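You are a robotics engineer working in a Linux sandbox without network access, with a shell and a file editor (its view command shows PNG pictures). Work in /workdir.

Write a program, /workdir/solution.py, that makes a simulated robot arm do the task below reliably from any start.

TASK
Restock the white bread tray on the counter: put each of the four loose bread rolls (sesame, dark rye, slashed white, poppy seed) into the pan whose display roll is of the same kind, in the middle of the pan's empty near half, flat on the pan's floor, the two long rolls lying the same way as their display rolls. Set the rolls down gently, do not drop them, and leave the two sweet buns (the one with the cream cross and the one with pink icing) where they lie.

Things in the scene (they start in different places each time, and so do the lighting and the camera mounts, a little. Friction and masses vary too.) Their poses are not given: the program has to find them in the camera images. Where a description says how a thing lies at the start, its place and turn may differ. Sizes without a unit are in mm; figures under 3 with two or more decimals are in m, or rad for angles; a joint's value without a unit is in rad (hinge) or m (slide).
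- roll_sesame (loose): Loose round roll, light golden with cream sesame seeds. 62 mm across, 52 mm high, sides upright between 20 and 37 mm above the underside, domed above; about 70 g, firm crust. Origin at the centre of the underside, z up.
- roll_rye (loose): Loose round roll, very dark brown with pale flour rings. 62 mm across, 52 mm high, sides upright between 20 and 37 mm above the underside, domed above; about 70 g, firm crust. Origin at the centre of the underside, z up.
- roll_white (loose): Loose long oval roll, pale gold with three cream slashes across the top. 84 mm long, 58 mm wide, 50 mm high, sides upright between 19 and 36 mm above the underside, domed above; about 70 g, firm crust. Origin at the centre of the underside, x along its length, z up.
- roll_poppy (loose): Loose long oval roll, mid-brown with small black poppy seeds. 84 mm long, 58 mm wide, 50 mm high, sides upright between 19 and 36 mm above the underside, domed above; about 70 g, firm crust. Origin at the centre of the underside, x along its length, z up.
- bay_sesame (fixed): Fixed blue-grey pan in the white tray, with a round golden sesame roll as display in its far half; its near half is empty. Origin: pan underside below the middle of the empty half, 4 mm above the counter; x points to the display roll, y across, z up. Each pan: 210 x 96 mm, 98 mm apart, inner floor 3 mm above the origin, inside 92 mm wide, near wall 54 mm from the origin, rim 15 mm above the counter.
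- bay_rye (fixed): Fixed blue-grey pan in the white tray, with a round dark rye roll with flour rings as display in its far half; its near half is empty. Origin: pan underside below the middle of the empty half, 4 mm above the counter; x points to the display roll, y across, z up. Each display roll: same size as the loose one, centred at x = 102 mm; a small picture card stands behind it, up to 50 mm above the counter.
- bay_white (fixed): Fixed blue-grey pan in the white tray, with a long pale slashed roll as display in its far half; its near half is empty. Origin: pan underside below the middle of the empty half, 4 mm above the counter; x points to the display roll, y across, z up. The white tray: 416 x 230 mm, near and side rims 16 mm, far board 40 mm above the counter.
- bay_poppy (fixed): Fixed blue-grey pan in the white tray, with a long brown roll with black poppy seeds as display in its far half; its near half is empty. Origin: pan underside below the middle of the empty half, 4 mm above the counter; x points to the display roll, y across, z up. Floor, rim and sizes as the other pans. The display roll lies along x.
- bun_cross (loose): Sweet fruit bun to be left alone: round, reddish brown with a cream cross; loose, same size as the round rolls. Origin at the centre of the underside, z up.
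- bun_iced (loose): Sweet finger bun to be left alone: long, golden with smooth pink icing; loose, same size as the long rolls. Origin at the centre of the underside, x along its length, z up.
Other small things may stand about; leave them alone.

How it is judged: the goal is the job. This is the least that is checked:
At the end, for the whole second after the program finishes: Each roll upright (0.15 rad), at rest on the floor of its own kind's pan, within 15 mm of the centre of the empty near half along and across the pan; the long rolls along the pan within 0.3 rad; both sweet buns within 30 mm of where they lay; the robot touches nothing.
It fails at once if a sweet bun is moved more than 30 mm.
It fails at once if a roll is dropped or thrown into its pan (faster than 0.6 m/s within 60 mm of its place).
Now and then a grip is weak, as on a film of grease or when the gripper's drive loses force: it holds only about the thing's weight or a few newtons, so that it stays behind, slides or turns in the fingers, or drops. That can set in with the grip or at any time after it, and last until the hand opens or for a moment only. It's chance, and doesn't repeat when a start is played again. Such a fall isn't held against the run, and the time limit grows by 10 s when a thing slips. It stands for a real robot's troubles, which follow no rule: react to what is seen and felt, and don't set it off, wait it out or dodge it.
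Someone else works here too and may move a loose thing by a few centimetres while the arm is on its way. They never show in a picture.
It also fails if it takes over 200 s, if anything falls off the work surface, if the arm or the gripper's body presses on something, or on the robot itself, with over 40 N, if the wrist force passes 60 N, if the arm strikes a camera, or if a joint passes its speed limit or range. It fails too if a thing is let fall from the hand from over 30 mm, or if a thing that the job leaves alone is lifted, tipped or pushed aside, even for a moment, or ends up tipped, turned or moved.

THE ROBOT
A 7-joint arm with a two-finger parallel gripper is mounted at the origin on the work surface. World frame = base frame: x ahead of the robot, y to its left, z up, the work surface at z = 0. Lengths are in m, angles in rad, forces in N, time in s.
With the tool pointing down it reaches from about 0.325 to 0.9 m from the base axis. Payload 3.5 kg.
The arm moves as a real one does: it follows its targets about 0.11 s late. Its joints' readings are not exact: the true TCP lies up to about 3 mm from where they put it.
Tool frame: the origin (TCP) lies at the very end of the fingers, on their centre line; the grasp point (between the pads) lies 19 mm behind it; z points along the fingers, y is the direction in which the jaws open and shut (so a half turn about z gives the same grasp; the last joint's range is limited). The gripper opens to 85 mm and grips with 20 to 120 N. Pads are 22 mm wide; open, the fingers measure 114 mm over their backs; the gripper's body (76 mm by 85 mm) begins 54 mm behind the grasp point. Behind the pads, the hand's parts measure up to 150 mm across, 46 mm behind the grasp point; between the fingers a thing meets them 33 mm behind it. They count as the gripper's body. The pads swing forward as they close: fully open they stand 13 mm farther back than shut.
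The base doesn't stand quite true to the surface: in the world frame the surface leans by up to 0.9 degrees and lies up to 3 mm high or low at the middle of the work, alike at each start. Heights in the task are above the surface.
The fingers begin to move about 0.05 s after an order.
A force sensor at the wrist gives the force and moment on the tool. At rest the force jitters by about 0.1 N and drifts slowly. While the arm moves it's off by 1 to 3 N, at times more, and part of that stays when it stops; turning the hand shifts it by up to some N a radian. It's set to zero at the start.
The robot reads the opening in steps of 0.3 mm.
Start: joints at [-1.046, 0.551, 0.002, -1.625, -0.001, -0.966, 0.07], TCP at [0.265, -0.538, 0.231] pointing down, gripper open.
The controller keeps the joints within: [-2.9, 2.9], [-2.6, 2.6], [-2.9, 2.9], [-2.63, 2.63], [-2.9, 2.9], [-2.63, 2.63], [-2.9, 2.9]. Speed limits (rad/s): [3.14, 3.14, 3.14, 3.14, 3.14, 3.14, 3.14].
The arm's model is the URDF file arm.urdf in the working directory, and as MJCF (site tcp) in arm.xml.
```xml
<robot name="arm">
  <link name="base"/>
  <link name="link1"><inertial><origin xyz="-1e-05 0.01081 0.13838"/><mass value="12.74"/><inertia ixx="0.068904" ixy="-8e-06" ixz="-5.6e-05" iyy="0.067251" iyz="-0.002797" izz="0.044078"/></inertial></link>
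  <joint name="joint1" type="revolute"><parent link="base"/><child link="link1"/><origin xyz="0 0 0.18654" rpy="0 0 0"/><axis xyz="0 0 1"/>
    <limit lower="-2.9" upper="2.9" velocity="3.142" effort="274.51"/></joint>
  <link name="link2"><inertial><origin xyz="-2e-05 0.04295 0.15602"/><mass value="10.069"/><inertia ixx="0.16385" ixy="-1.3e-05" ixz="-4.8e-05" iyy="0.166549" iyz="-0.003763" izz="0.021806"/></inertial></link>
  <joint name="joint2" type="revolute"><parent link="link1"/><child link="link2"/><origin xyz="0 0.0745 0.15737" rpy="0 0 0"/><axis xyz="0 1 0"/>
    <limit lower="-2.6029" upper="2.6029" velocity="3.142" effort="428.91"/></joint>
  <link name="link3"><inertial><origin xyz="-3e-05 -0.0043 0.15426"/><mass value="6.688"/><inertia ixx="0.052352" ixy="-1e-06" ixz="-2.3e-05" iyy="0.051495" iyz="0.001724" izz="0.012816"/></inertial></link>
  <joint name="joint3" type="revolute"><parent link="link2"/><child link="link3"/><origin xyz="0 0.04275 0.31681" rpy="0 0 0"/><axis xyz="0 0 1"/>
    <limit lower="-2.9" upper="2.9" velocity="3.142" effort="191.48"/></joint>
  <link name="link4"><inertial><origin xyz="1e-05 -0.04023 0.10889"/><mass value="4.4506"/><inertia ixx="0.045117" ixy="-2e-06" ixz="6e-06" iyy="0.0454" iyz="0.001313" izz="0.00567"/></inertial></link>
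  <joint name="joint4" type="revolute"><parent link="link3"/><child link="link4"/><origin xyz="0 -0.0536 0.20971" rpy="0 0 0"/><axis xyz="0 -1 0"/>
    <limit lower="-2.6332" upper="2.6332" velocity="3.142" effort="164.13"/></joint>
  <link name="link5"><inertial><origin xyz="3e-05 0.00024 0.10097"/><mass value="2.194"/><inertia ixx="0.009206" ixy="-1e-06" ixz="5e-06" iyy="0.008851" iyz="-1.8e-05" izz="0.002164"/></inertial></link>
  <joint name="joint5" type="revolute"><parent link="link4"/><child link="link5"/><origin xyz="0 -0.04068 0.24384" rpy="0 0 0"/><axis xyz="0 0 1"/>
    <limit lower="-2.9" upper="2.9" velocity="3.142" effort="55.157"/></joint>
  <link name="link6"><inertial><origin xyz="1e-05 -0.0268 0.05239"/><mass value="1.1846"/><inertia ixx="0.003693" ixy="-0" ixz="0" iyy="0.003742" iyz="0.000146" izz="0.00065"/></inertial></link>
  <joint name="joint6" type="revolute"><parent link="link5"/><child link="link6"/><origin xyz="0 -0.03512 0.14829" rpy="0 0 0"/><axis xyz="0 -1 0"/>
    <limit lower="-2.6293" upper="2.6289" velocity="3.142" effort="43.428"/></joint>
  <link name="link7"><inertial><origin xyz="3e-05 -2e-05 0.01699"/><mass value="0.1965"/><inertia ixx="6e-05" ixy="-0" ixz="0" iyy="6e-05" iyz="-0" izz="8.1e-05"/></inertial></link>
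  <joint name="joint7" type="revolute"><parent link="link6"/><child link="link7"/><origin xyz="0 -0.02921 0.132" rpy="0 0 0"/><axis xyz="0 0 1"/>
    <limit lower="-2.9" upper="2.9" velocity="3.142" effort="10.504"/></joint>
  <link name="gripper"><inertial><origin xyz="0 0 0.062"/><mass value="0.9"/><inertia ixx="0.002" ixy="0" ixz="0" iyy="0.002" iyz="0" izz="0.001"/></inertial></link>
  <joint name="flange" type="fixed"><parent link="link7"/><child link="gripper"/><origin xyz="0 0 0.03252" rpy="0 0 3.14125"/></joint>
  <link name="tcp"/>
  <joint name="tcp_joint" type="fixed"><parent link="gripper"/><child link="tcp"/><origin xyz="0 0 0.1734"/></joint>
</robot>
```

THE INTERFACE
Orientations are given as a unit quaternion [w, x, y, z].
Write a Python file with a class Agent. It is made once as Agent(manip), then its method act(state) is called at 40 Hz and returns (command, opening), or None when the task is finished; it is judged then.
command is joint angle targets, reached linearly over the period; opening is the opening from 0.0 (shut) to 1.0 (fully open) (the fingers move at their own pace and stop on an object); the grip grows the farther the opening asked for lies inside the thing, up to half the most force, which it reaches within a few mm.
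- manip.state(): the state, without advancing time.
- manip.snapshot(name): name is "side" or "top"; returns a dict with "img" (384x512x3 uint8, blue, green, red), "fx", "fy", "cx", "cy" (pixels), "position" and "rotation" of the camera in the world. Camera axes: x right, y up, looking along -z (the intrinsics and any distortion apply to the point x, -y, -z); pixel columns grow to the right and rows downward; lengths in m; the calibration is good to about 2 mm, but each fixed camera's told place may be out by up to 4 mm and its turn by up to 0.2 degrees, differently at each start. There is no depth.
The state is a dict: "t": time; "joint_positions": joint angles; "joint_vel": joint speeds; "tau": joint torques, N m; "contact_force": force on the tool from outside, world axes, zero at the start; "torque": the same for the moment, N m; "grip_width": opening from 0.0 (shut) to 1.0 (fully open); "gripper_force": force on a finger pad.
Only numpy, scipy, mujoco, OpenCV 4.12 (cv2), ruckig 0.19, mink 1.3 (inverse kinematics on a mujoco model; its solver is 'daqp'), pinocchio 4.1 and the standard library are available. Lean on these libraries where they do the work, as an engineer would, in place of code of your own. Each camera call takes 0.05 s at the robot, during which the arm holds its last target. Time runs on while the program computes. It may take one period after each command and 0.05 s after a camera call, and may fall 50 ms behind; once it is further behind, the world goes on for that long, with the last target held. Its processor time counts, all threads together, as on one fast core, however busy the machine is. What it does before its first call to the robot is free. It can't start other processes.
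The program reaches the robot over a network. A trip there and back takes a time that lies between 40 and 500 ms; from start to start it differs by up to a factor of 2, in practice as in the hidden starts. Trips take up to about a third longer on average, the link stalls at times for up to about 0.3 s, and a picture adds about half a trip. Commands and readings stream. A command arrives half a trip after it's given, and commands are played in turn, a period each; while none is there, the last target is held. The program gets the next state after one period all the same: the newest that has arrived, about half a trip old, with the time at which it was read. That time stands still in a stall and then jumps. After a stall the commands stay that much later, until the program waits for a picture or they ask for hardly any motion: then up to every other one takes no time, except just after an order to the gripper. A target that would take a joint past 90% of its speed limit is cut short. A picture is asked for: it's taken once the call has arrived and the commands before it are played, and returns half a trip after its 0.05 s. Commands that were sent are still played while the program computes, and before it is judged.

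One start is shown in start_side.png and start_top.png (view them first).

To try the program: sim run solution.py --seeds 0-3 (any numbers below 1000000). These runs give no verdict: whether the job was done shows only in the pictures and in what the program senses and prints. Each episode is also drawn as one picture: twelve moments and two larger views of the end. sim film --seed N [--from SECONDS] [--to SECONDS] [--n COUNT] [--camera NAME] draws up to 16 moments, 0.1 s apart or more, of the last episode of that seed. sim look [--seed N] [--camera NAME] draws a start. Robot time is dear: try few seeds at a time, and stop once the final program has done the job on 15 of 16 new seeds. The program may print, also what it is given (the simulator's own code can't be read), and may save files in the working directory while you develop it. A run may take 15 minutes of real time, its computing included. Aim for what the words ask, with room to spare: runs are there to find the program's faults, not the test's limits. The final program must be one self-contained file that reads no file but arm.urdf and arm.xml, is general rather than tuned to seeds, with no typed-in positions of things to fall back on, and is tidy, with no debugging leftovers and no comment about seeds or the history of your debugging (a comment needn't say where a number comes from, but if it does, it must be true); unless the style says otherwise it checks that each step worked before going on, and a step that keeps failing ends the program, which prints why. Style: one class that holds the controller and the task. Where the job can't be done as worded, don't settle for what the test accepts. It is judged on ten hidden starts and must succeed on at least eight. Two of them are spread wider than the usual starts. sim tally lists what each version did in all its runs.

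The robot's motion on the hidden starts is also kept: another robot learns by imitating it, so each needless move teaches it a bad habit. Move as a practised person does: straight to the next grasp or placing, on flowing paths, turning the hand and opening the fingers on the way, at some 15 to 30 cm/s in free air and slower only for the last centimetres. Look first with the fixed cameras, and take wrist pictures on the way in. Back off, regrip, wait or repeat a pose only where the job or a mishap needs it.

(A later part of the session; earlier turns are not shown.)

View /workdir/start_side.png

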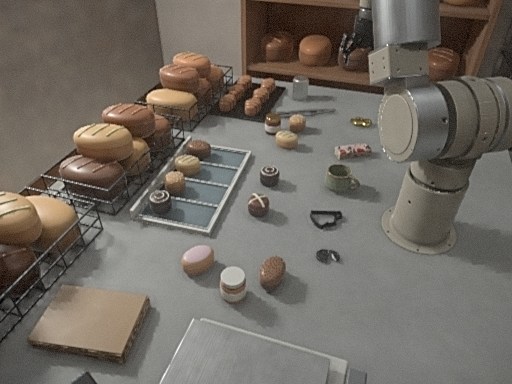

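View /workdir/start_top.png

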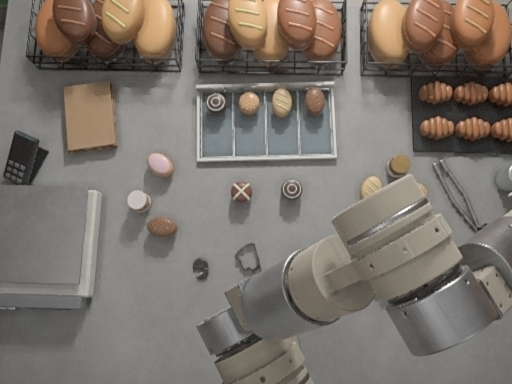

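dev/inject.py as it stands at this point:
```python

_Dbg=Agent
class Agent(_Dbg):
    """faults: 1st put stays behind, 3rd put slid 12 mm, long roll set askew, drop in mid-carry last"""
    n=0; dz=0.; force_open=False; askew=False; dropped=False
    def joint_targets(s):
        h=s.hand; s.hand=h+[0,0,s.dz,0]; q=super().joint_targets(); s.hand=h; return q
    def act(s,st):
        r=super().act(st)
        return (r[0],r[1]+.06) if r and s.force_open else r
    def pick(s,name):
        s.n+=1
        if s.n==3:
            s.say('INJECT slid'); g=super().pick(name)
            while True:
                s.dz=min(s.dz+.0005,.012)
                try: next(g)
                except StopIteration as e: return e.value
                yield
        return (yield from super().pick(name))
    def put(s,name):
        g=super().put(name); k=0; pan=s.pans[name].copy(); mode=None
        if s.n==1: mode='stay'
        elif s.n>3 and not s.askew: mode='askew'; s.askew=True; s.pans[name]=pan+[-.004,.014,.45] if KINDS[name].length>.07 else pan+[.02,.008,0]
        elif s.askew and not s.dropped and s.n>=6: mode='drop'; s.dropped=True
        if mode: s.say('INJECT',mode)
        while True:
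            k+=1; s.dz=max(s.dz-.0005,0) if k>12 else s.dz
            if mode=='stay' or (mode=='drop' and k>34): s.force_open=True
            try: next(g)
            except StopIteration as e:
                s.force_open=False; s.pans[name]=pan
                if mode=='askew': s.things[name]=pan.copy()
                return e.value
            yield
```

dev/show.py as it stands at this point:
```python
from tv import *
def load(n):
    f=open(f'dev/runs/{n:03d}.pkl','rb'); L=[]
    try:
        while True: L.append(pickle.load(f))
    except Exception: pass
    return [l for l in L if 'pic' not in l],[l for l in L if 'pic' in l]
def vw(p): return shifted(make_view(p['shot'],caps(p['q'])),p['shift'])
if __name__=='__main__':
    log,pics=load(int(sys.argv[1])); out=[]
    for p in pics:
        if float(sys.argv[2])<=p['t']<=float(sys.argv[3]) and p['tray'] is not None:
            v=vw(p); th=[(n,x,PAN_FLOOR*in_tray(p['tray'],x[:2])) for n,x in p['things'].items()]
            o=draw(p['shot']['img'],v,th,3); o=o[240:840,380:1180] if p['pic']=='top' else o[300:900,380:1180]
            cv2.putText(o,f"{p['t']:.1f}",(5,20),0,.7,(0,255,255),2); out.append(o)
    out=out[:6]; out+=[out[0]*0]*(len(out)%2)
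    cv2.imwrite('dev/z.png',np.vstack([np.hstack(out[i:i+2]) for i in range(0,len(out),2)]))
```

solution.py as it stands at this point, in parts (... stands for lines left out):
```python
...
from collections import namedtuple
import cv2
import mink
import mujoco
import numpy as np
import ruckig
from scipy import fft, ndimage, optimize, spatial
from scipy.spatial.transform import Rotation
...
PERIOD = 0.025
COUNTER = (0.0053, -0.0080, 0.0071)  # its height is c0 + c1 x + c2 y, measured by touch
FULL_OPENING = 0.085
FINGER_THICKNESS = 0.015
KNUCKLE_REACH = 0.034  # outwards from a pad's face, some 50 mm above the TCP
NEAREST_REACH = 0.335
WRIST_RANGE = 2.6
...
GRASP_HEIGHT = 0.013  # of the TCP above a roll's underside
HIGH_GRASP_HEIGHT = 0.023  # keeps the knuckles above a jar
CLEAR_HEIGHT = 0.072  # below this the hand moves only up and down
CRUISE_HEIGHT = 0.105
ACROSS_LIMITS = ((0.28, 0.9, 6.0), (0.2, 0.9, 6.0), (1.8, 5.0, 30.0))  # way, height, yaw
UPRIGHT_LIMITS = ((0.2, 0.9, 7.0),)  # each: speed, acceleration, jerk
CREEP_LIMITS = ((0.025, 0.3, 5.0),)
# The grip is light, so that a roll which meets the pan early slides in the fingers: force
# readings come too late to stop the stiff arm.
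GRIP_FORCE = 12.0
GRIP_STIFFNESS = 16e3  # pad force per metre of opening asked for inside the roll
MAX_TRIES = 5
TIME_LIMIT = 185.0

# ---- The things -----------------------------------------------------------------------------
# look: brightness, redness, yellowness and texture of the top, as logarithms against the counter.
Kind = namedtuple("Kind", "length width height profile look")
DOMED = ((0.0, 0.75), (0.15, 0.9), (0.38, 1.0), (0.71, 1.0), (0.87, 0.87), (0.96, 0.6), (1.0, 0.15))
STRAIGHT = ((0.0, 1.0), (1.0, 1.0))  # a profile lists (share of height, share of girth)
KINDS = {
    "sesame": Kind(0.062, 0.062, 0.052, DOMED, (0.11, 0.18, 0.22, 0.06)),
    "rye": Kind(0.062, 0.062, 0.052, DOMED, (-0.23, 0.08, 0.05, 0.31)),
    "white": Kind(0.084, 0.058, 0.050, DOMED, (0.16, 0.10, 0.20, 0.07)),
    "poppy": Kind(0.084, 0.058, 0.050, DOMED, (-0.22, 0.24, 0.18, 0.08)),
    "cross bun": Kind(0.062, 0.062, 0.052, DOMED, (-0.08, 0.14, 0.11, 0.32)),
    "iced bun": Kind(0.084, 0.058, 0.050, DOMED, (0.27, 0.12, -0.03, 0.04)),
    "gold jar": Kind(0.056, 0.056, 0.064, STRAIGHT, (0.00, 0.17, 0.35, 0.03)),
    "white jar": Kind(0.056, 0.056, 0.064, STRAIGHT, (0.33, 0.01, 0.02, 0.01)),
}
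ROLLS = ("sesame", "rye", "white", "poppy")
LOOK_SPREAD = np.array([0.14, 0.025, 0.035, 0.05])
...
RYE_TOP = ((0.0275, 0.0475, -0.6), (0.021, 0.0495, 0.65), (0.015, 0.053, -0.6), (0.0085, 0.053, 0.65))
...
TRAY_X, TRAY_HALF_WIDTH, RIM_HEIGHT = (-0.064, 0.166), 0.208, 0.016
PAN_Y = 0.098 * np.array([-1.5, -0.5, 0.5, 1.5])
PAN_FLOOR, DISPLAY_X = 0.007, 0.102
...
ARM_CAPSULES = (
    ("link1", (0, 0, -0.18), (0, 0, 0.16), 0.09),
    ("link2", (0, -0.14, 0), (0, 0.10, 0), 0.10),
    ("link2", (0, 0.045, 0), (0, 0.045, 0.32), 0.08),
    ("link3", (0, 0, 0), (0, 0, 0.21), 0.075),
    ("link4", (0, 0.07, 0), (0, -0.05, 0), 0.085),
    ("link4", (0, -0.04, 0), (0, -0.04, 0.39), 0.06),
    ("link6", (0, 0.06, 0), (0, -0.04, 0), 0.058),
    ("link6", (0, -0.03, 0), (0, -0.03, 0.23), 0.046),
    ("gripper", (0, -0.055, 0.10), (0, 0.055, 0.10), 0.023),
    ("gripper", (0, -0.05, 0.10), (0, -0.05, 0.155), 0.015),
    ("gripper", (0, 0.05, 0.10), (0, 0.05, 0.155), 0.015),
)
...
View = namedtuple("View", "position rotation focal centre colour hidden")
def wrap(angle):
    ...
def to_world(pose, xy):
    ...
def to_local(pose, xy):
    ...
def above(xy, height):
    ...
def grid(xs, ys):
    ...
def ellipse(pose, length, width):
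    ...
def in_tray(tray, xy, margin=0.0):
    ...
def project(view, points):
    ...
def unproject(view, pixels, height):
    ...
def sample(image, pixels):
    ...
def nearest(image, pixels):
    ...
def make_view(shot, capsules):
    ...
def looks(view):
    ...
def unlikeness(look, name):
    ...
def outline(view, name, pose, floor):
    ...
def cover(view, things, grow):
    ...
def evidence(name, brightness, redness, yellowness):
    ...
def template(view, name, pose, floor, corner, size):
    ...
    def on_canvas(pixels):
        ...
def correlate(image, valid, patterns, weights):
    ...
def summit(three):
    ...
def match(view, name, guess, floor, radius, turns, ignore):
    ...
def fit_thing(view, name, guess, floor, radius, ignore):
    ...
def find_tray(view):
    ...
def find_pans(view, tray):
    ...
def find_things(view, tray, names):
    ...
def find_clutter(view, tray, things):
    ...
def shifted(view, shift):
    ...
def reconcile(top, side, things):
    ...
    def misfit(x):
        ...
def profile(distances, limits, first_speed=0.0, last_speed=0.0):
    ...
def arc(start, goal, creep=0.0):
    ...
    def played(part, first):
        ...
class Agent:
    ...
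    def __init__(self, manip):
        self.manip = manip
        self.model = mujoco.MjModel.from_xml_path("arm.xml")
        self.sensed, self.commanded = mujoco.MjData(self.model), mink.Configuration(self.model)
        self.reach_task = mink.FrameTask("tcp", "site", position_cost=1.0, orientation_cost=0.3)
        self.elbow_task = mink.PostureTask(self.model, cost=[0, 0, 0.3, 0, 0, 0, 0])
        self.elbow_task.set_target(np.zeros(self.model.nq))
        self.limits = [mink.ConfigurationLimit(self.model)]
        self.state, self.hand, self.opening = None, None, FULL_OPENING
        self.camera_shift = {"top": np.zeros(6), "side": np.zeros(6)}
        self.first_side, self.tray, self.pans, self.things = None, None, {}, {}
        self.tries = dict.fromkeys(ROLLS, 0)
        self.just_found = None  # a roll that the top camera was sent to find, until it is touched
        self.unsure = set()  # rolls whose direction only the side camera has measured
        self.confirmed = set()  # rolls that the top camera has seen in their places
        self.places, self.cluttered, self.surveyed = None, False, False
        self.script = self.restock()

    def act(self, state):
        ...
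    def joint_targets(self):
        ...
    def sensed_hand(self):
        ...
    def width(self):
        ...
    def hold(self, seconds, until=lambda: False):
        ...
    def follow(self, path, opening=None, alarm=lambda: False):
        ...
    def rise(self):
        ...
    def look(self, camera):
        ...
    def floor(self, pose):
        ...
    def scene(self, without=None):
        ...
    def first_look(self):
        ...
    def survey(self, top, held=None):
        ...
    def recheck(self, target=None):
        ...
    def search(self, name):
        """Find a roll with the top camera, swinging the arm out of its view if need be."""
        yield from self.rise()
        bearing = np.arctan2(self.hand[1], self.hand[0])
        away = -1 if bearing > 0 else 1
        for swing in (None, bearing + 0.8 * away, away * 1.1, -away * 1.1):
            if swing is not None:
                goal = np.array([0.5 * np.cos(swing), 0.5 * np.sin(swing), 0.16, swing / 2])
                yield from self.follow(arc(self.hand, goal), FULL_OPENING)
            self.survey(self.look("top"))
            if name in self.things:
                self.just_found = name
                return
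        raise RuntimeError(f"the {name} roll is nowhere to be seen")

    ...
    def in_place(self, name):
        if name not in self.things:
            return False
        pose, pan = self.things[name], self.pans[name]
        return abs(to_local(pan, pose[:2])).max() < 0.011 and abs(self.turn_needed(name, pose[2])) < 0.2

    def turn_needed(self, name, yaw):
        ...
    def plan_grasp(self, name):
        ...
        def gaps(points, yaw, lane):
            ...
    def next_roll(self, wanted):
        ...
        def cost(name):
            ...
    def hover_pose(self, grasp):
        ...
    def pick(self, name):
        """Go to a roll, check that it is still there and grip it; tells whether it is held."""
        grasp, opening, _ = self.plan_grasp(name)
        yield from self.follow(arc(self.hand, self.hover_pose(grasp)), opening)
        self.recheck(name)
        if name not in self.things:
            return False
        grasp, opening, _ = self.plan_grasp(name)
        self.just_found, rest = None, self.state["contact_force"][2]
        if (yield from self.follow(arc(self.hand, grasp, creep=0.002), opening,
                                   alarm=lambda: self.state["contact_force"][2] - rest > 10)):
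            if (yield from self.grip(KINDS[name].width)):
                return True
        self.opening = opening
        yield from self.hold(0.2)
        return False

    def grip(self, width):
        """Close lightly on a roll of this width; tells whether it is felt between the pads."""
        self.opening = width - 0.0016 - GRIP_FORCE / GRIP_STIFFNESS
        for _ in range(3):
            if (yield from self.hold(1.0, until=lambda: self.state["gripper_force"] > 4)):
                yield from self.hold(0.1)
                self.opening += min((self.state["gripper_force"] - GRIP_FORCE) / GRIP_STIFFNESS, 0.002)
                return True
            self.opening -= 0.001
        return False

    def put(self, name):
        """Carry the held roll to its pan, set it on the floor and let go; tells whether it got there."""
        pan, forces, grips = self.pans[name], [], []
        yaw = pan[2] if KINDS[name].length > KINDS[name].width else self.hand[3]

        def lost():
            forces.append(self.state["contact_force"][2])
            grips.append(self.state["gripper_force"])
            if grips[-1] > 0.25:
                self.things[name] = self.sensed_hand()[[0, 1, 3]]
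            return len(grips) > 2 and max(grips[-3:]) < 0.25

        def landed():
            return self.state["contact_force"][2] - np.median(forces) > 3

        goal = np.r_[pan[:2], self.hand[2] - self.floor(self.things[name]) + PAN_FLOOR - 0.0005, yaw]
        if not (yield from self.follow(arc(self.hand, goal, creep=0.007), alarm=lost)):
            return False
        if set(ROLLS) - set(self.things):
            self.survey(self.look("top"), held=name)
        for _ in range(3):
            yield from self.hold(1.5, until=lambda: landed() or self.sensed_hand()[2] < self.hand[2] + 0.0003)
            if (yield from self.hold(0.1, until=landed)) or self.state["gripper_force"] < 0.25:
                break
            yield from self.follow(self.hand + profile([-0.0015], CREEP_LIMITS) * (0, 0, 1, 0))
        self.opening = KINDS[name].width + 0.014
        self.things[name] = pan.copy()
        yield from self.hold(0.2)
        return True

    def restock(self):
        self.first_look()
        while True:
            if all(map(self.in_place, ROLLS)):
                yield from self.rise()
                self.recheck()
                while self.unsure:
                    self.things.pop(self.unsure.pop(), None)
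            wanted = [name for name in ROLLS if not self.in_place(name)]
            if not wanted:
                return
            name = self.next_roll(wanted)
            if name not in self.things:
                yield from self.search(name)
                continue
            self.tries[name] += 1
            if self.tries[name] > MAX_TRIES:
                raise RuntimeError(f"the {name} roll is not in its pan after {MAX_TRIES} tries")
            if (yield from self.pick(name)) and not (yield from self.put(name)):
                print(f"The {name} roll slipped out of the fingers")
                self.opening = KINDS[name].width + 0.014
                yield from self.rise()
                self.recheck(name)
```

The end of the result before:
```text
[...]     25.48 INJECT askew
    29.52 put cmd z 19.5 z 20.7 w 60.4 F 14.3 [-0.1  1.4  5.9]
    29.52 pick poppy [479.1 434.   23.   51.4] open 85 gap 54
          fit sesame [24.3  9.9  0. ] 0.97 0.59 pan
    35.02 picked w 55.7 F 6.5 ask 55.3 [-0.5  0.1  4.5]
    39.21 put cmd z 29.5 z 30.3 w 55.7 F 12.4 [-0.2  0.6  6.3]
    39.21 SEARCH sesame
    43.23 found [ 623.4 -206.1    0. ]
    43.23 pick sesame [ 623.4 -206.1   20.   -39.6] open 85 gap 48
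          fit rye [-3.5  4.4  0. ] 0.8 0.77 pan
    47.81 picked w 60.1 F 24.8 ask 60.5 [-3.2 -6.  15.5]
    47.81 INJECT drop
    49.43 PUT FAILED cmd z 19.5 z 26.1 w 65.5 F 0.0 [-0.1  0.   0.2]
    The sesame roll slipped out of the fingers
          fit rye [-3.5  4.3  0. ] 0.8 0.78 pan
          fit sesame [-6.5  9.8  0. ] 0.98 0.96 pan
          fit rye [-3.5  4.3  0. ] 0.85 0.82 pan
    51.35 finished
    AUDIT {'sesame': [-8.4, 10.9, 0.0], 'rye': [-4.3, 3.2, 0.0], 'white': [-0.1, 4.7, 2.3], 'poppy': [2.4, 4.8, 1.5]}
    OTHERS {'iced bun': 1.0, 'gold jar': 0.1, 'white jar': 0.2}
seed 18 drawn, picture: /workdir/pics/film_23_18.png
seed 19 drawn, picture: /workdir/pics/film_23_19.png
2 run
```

```bash
cd /workdir; python - <<'E'
s=open('solution.py').read()
def rep(a,b):
    global s
    assert s.count(a)==1,(s.count(a),a); s=s.replace(a,b)
rep("GRIP_FORCE = 12.0","GRIP_FORCE = 7.5")
rep("self.opening = width - 0.0016 - GRIP_FORCE / GRIP_STIFFNESS","self.opening = width - 0.0023")
rep(".max() < 0.011 and",".max() < 0.01 and")
rep('''                self.recheck(name)
''' if False else '''                yield from self.rise()
                self.recheck(name)
''','''                yield from self.rise()
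                self.recheck(name)
                if self.in_place(name):
                    self.unsure.add(name)
''')
rep("# rolls whose direction only the side camera has measured","# rolls whose final pose the top camera must confirm")
rep("creep=0.007","creep=0.009")
open('solution.py','w').write(s)
t=open('dev/inject.py').read()
t=t.replace("if s.n==1: mode='stay'","if s.n in(1,4): mode='drop'").replace("elif s.n>3 and not","elif False and not").replace("s.n==3","s.n in(3,6)").replace("k>34","k>(30 if s.n==1 else 42)")
open('dev/inject.py','w').write(t)
E
python - <<'E'
import sys; sys.path.insert(0,'/workdir')
from solution import *
np.set_printoptions(precision=3,suppress=True)
r=np.random.default_rng(0); W=[]
def pt():
    rr,a=r.uniform(.3,.75),r.uniform(-1.15,1.15); return [rr*np.cos(a),rr*np.sin(a)]
for i in range(4000):
    a=np.array([*pt(),r.choice([.013,.02,.06,.105,.16,.23]),r.uniform(-2,2)]); b=np.array([*pt(),r.choice([.013,.03,.105,.16]),r.uniform(-1.5,1.5)])
    if i%2: b[:2]=a[:2]+r.normal(size=2)*.02
    p=arc(a,b,.009 if b[2]<.1 else 0.); q=np.vstack([a,a,p,b])
    W.append([np.linalg.norm(np.diff(q[:,:3],axis=0),axis=1).max()*40,np.linalg.norm(np.diff(q[:,:3],2,axis=0),axis=1).max()*1600,np.hypot(*q[:,:2].T).min(),*a[:3],*b[:3]])
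W=np.array(W); print(W[np.argsort(-W[:,0])[:4]],W[np.argsort(-W[:,1])[:3]],W[np.argsort(W[:,2])[:3]],sep='\n')
E
cat solution.py dev/tail.py dev/inject.py > dev/inj.py; sim run dev/inj.py --seeds 19-20
```

```text
[[ 0.572  0.91   0.325  0.172  0.376  0.02   0.155 -0.297  0.16 ]
 [ 0.508  1.063  0.331  0.155  0.326  0.013  0.216 -0.357  0.03 ]
 [ 0.496  1.11   0.315  0.158  0.288  0.06   0.195 -0.249  0.013]
 [ 0.485  1.079  0.32   0.187 -0.409  0.02   0.193  0.275  0.03 ]]
[[ 0.195  1.863  0.593  0.402 -0.454  0.06   0.38  -0.455  0.013]
 [ 0.183  1.833  0.31   0.27  -0.152  0.06   0.259 -0.175  0.03 ]
 [ 0.183  1.829  0.428  0.388  0.181  0.06   0.393  0.205  0.03 ]]
[[ 0.176  0.893  0.261  0.195 -0.231  0.105  0.158 -0.208  0.16 ]
 [ 0.397  1.063  0.269  0.289  0.559  0.013  0.17  -0.248  0.105]
 [ 0.295  0.98   0.272  0.205 -0.236  0.23   0.188 -0.197  0.03 ]]
seed 19: ran (64.78 s, 0.47 s of it while the program computed)
  peaks (forces smoothed over 0.04 s; joint_speed as a share of its limit): {'wrist_N': 50.34, 'joint_speed': 0.62}
  printed:
    log 17
    1.15 first ['sesame', 'white', 'poppy', 'iced bun', 'gold jar', 'white jar'] shift [ 0.6 -0.9 -0.2 -1.  -0.6 -0. ] [-0.6  0.9 -0.6  0.5  0.5 -0.3]
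    1.15 pick white [464.5 -82.4  13.  -13.7] open 85 gap 89
    5.88 picked w 55.7 F 6.7 ask 55.7 [-0.3  0.8  7.1]
    5.88 INJECT drop
    7.47 PUT FAILED cmd z 39.0 z 100.8 w 60.8 F 0.0 [1.6 0.2 1.8]
    The white roll slipped out of the fingers
          fit white [  28.6  -23.8 -103.8] 0.94 0.17 
    8.77 pick white [529.4 -93.6  13.   64.3] open 85 gap 119
    12.34 picked w 62.5 F 64.2 ask 57.7 [-2.6  0.8  7.9]
    15.26 put cmd z 19.5 z 20.8 w 62.5 F 66.3 [-0.4  0.8  9.7]
    15.26 INJECT slid
    15.26 pick rye [ 484.9 -330.7   13.    -5.9] open 85 gap 754
    19.68 picked w 59.7 F 10.0 ask 59.9 [0.1 0.6 4.4]
    22.93 put cmd z 19.5 z 28.7 w 60.1 F 17.1 [-5.9  1.1 31.9]
    22.93 pick sesame [462.8 328.9  13.   -5.9] open 85 gap 35
    27.04 picked w 60.1 F 20.6 ask 60.5 [-0.9  0.3  7.9]
    27.04 INJECT drop
    29.00 PUT FAILED cmd z 105.0 z 107.1 w 65.5 F 0.0 [ 2.4 -0.2 -0.6]
    The sesame roll slipped out of the fingers
          fit sesame [ 18.  -46.6   0. ] 0.95 0.15 
          fit rye [-3.8  5.2  0. ] 0.82 0.79 pan
    29.73 pick sesame [511.1 161.4  13.    5.4] open 85 gap 207
          fit rye [-3.9  4.8  0. ] 0.79 0.75 pan
    33.08 picked w 60.1 F 22.1 ask 60.6 [-0.1  1.4  6.7]
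    36.57 put cmd z 19.5 z 20.8 w 60.8 F 7.6 [-1.1  1.7 10.3]
    36.57 INJECT slid
    36.57 pick poppy [479.1 434.   23.   51.4] open 85 gap 54
    43.85 picked w 54.0 F 8.3 ask 53.7 [-0.1  0.1  2.3]
    47.47 put cmd z 29.5 z 40.3 w 54.0 F 19.7 [-11.    5.1  46.6]
          fit rye [-3.8  5.2  0. ] 0.81 0.78 pan
    48.82 SEARCH white
    52.15 found [ 630.2  -28.7 -148.3]
    52.15 pick white [630.3 -28.1  20.   -8.5] open 82 gap 38
          fit poppy [ 6.4  4.2 33.2] 0.94 0.92 pan
          fit rye [-3.8  5.2  0. ] 0.81 0.78 pan
    56.43 picked w 55.7 F 6.4 ask 55.6 [-0.2  0.3  3.8]
    58.52 put cmd z 19.5 z 20.8 w 55.7 F 8.2 [-1.9  0.9 12.5]
          fit rye [-3.7  5.2  0. ] 0.8 0.77 pan
    59.84 finished
    AUDIT {'sesame': [0.8, 5.0, 0.0], 'rye': [-4.3, 4.1, 0.0], 'white': [0.7, 4.3, 3.3], 'poppy': [4.0, 5.1, 0.2]}
    OTHERS {'iced bun': 0.9, 'gold jar': 0.2, 'white jar': 0.2}
seed 20: ran (43.41 s, 0.31 s of it while the program computed)
  peaks (forces smoothed over 0.04 s; joint_speed as a share of its limit): {'wrist_N': 37.39, 'joint_speed': 0.39}; upsets: ['roll_sesame was moved 26 mm at 2.9 s']
  printed:
    log 18
    1.02 first ['sesame', 'rye', 'white', 'cross bun', 'iced bun', 'gold jar', 'white jar'] shift [ 0.7  0.3  0.1  0.2 -0.9  0.3] [-0.7 -0.3  0.1 -0.4  0.4 -0.8]
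    1.02 pick sesame [442.8 -33.8  13.    0.7] open 85 gap 83
          fit sesame [-20.9  15.8   0. ] 0.98 0.46 
    5.72 picked w 60.1 F 26.4 ask 60.9 [-1.9  1.9 18.2]
    5.72 INJECT drop
    7.39 PUT FAILED cmd z 75.1 z 103.2 w 65.8 F 0.0 [-0.1  0.4  0.1]
    The sesame roll slipped out of the fingers
          fit sesame [47.9  2.3  0. ] 0.96 -0.08 
    8.62 pick sesame [499.5   4.7  13.    0.7] open 85 gap 189
    11.97 picked w 60.1 F 21.0 ask 60.5 [-0.4  1.2  8.5]
    14.76 put cmd z 19.5 z 20.8 w 60.8 F 9.8 [-1.9  0.5 10.4]
    14.76 INJECT slid
    14.76 pick rye [422.9 111.2  13.    0.7] open 85 gap 39
    18.54 picked w 60.1 F 18.8 ask 60.4 [-1.6  1.7 10.4]
    21.02 put cmd z 19.5 z 30.0 w 60.4 F 15.7 [-7.7 -1.8 31.7]
    21.02 pick white [441.4 217.9  13.   45.3] open 85 gap 72
    24.89 picked w 56.0 F 13.2 ask 56.1 [-0.9 -0.   7.5]
    24.89 INJECT drop
    26.74 PUT FAILED cmd z 46.3 z 105.1 w 61.1 F 0.0 [ 1.4 -2.9 -0.6]
    The white roll slipped out of the fingers
          fit white [28.2 25.4 66.7] 0.07 0.02 
    28.06 SEARCH white
    Giving up: the white roll is nowhere to be seen
    37.27 finished
    AUDIT {'sesame': [-0.9, -1.1, 0.0], 'rye': [-1.7, -2.1, 0.0], 'white': None, 'poppy': None}
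    OTHERS {'cross bun': 0.2, 'iced bun': 0.2, 'gold jar': 0.1, 'white jar': 0.1}
seed 19 drawn, picture: /workdir/pics/film_25_19.png
seed 20 drawn, picture: /workdir/pics/film_25_20.png
2 run
```

View /workdir/pics/film_25_20.png

```bash
cd /workdir; sed -i "s/if float(sys.argv\[2\])<=p\['t'\]/if p['pic']!='audit' and float(sys.argv[2])<=p['t']/" dev/show.py; python dev/show.py 18 27 34; cp dev/z.png dev/z2.png; python dev/show.py 17 8 11; python - <<'E'
import sys; sys.path.insert(0,'dev')
from show import *
np.set_printoptions(precision=1,suppress=True,linewidth=200)
log,pics=load(17)
for l in log[::2]:
    if 46.4<l['t']<47.7 or 21.6<l['t']<22.6: print(round(l['t'],2),round(l['tcp'][2]*1e3,1),l['contact_force'],round(l['o']*1e3,1),round(l['grip_width']*85,1),round(l['gripper_force'],1))
E
```

View /workdir/dev/z2.png

View /workdir/dev/z.png

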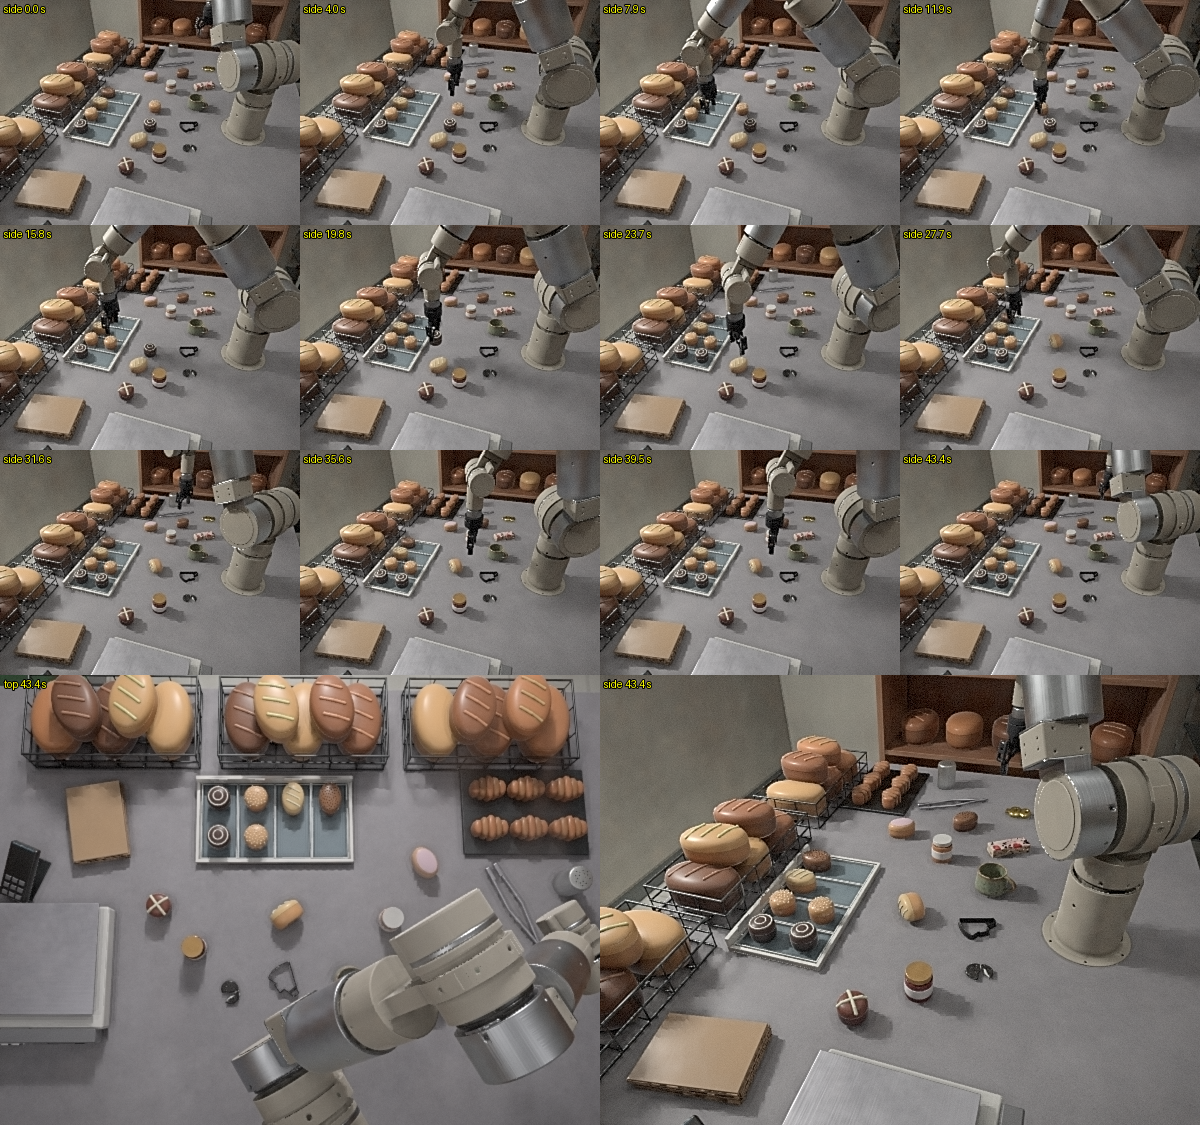

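```text
21.63 106.1 [ 1.9  0.1 -0.2] 59.9 59.7 9.4
21.68 106.0 [ 1.3 -0.3 -1.3] 59.9 59.7 9.4
21.69 106.0 [ 0.6  0.2 -1.5] 59.9 59.7 9.4
21.72 106.0 [ 0.9 -0.2 -1.2] 59.9 59.7 9.4
21.77 106.0 [-1.1 -0.5 -2.6] 59.9 59.7 9.4
21.82 105.9 [-0.7 -1.5 -1. ] 59.9 59.7 9.4
21.88 105.9 [ 0.3 -0.9  0.5] 59.9 59.7 9.4
21.93 105.9 [ 0.6 -2.1  0.3] 59.9 59.7 9.4
21.99 105.8 [ 0.6 -2.   0.8] 59.9 59.7 9.4
22.04 105.8 [-1.2  0.   1.3] 59.9 59.7 9.4
22.11 105.5 [ 0.4  0.6 -2.2] 59.9 59.7 9.4
22.16 104.5 [ 2.  -1.2 -0.1] 59.9 59.7 9.4
22.23 100.1 [ 0.8  2.2 -0.9] 59.9 59.7 9.4
22.28 94.3 [-0.1  3.  -0.7] 59.9 59.7 9.4
22.31 90.4 [ 0.6  3.1 -0.7] 59.9 59.7 9.4
22.36 81.1 [2.  0.3 0.7] 59.9 59.7 9.4
22.43 65.0 [ 0.3 -0.6 -0.8] 59.9 59.7 9.4
22.48 54.9 [ 1.1  0.3 -0.8] 59.9 59.7 9.4
22.53 45.7 [ 1.2  0.6 -1.1] 59.9 59.7 9.4
22.58 38.1 [-0.4  0.4 -0.9] 59.9 59.7 9.4
46.44 106.3 [-2.5  0.4 -1.8] 53.7 54.0 7.8
46.56 106.2 [-0.3 -1.1 -1.2] 53.7 54.0 7.8
46.62 106.1 [ 1.1  1.  -0.1] 53.7 54.0 7.8
46.67 106.0 [ 2.3  1.2 -1. ] 53.7 54.0 7.8
46.72 105.6 [ 0.6 -0.5  0.4] 53.7 54.0 7.8
46.76 104.5 [ 0.6 -1.7  1. ] 53.7 54.0 7.8
46.81 101.7 [ 0.2 -0.6  1. ] 53.7 54.0 7.8
46.88 94.5 [-2.6 -1.7 -0.2] 53.7 54.0 7.8
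46.92 86.7 [-2.2  0.7 -1.9] 53.7 54.0 7.8
46.98 77.2 [ 0.3  0.4 -2.8] 53.7 54.0 7.8
47.02 67.0 [-1.   0.4 -1.9] 53.7 54.0 7.8
47.08 57.4 [ 0.6 -0.  -0.4] 53.7 54.0 7.8
47.09 54.6 [ 0.3  0.7 -2.1] 53.7 54.0 7.8
47.14 47.4 [ 1.1  0.6 -3. ] 53.7 54.0 7.8
47.19 42.5 [ 0.5  0.2 -2.3] 53.7 54.0 7.8
47.27 40.9 [-2.3  1.2 13.2] 72.0 54.0 11.8
47.32 40.7 [-5.6  2.9 29.1] 72.0 54.0 15.0
47.37 40.7 [-7.1  2.9 29.1] 72.0 54.0 15.0
47.42 40.5 [-9.2  3.7 38.8] 72.0 54.0 17.7
47.47 40.3 [-11.    5.1  46.6] 72.0 54.0 19.7
47.52 40.1 [-13.3   5.3  48.8] 72.0 54.0 20.2
47.58 38.5 [-11.    1.2  20. ] 72.0 54.0 24.5
47.62 37.6 [-7.1  3.2 49.1] 72.0 54.0 40.7
47.67 37.4 [-6.5  3.7 52.6] 72.0 54.0 43.1
```

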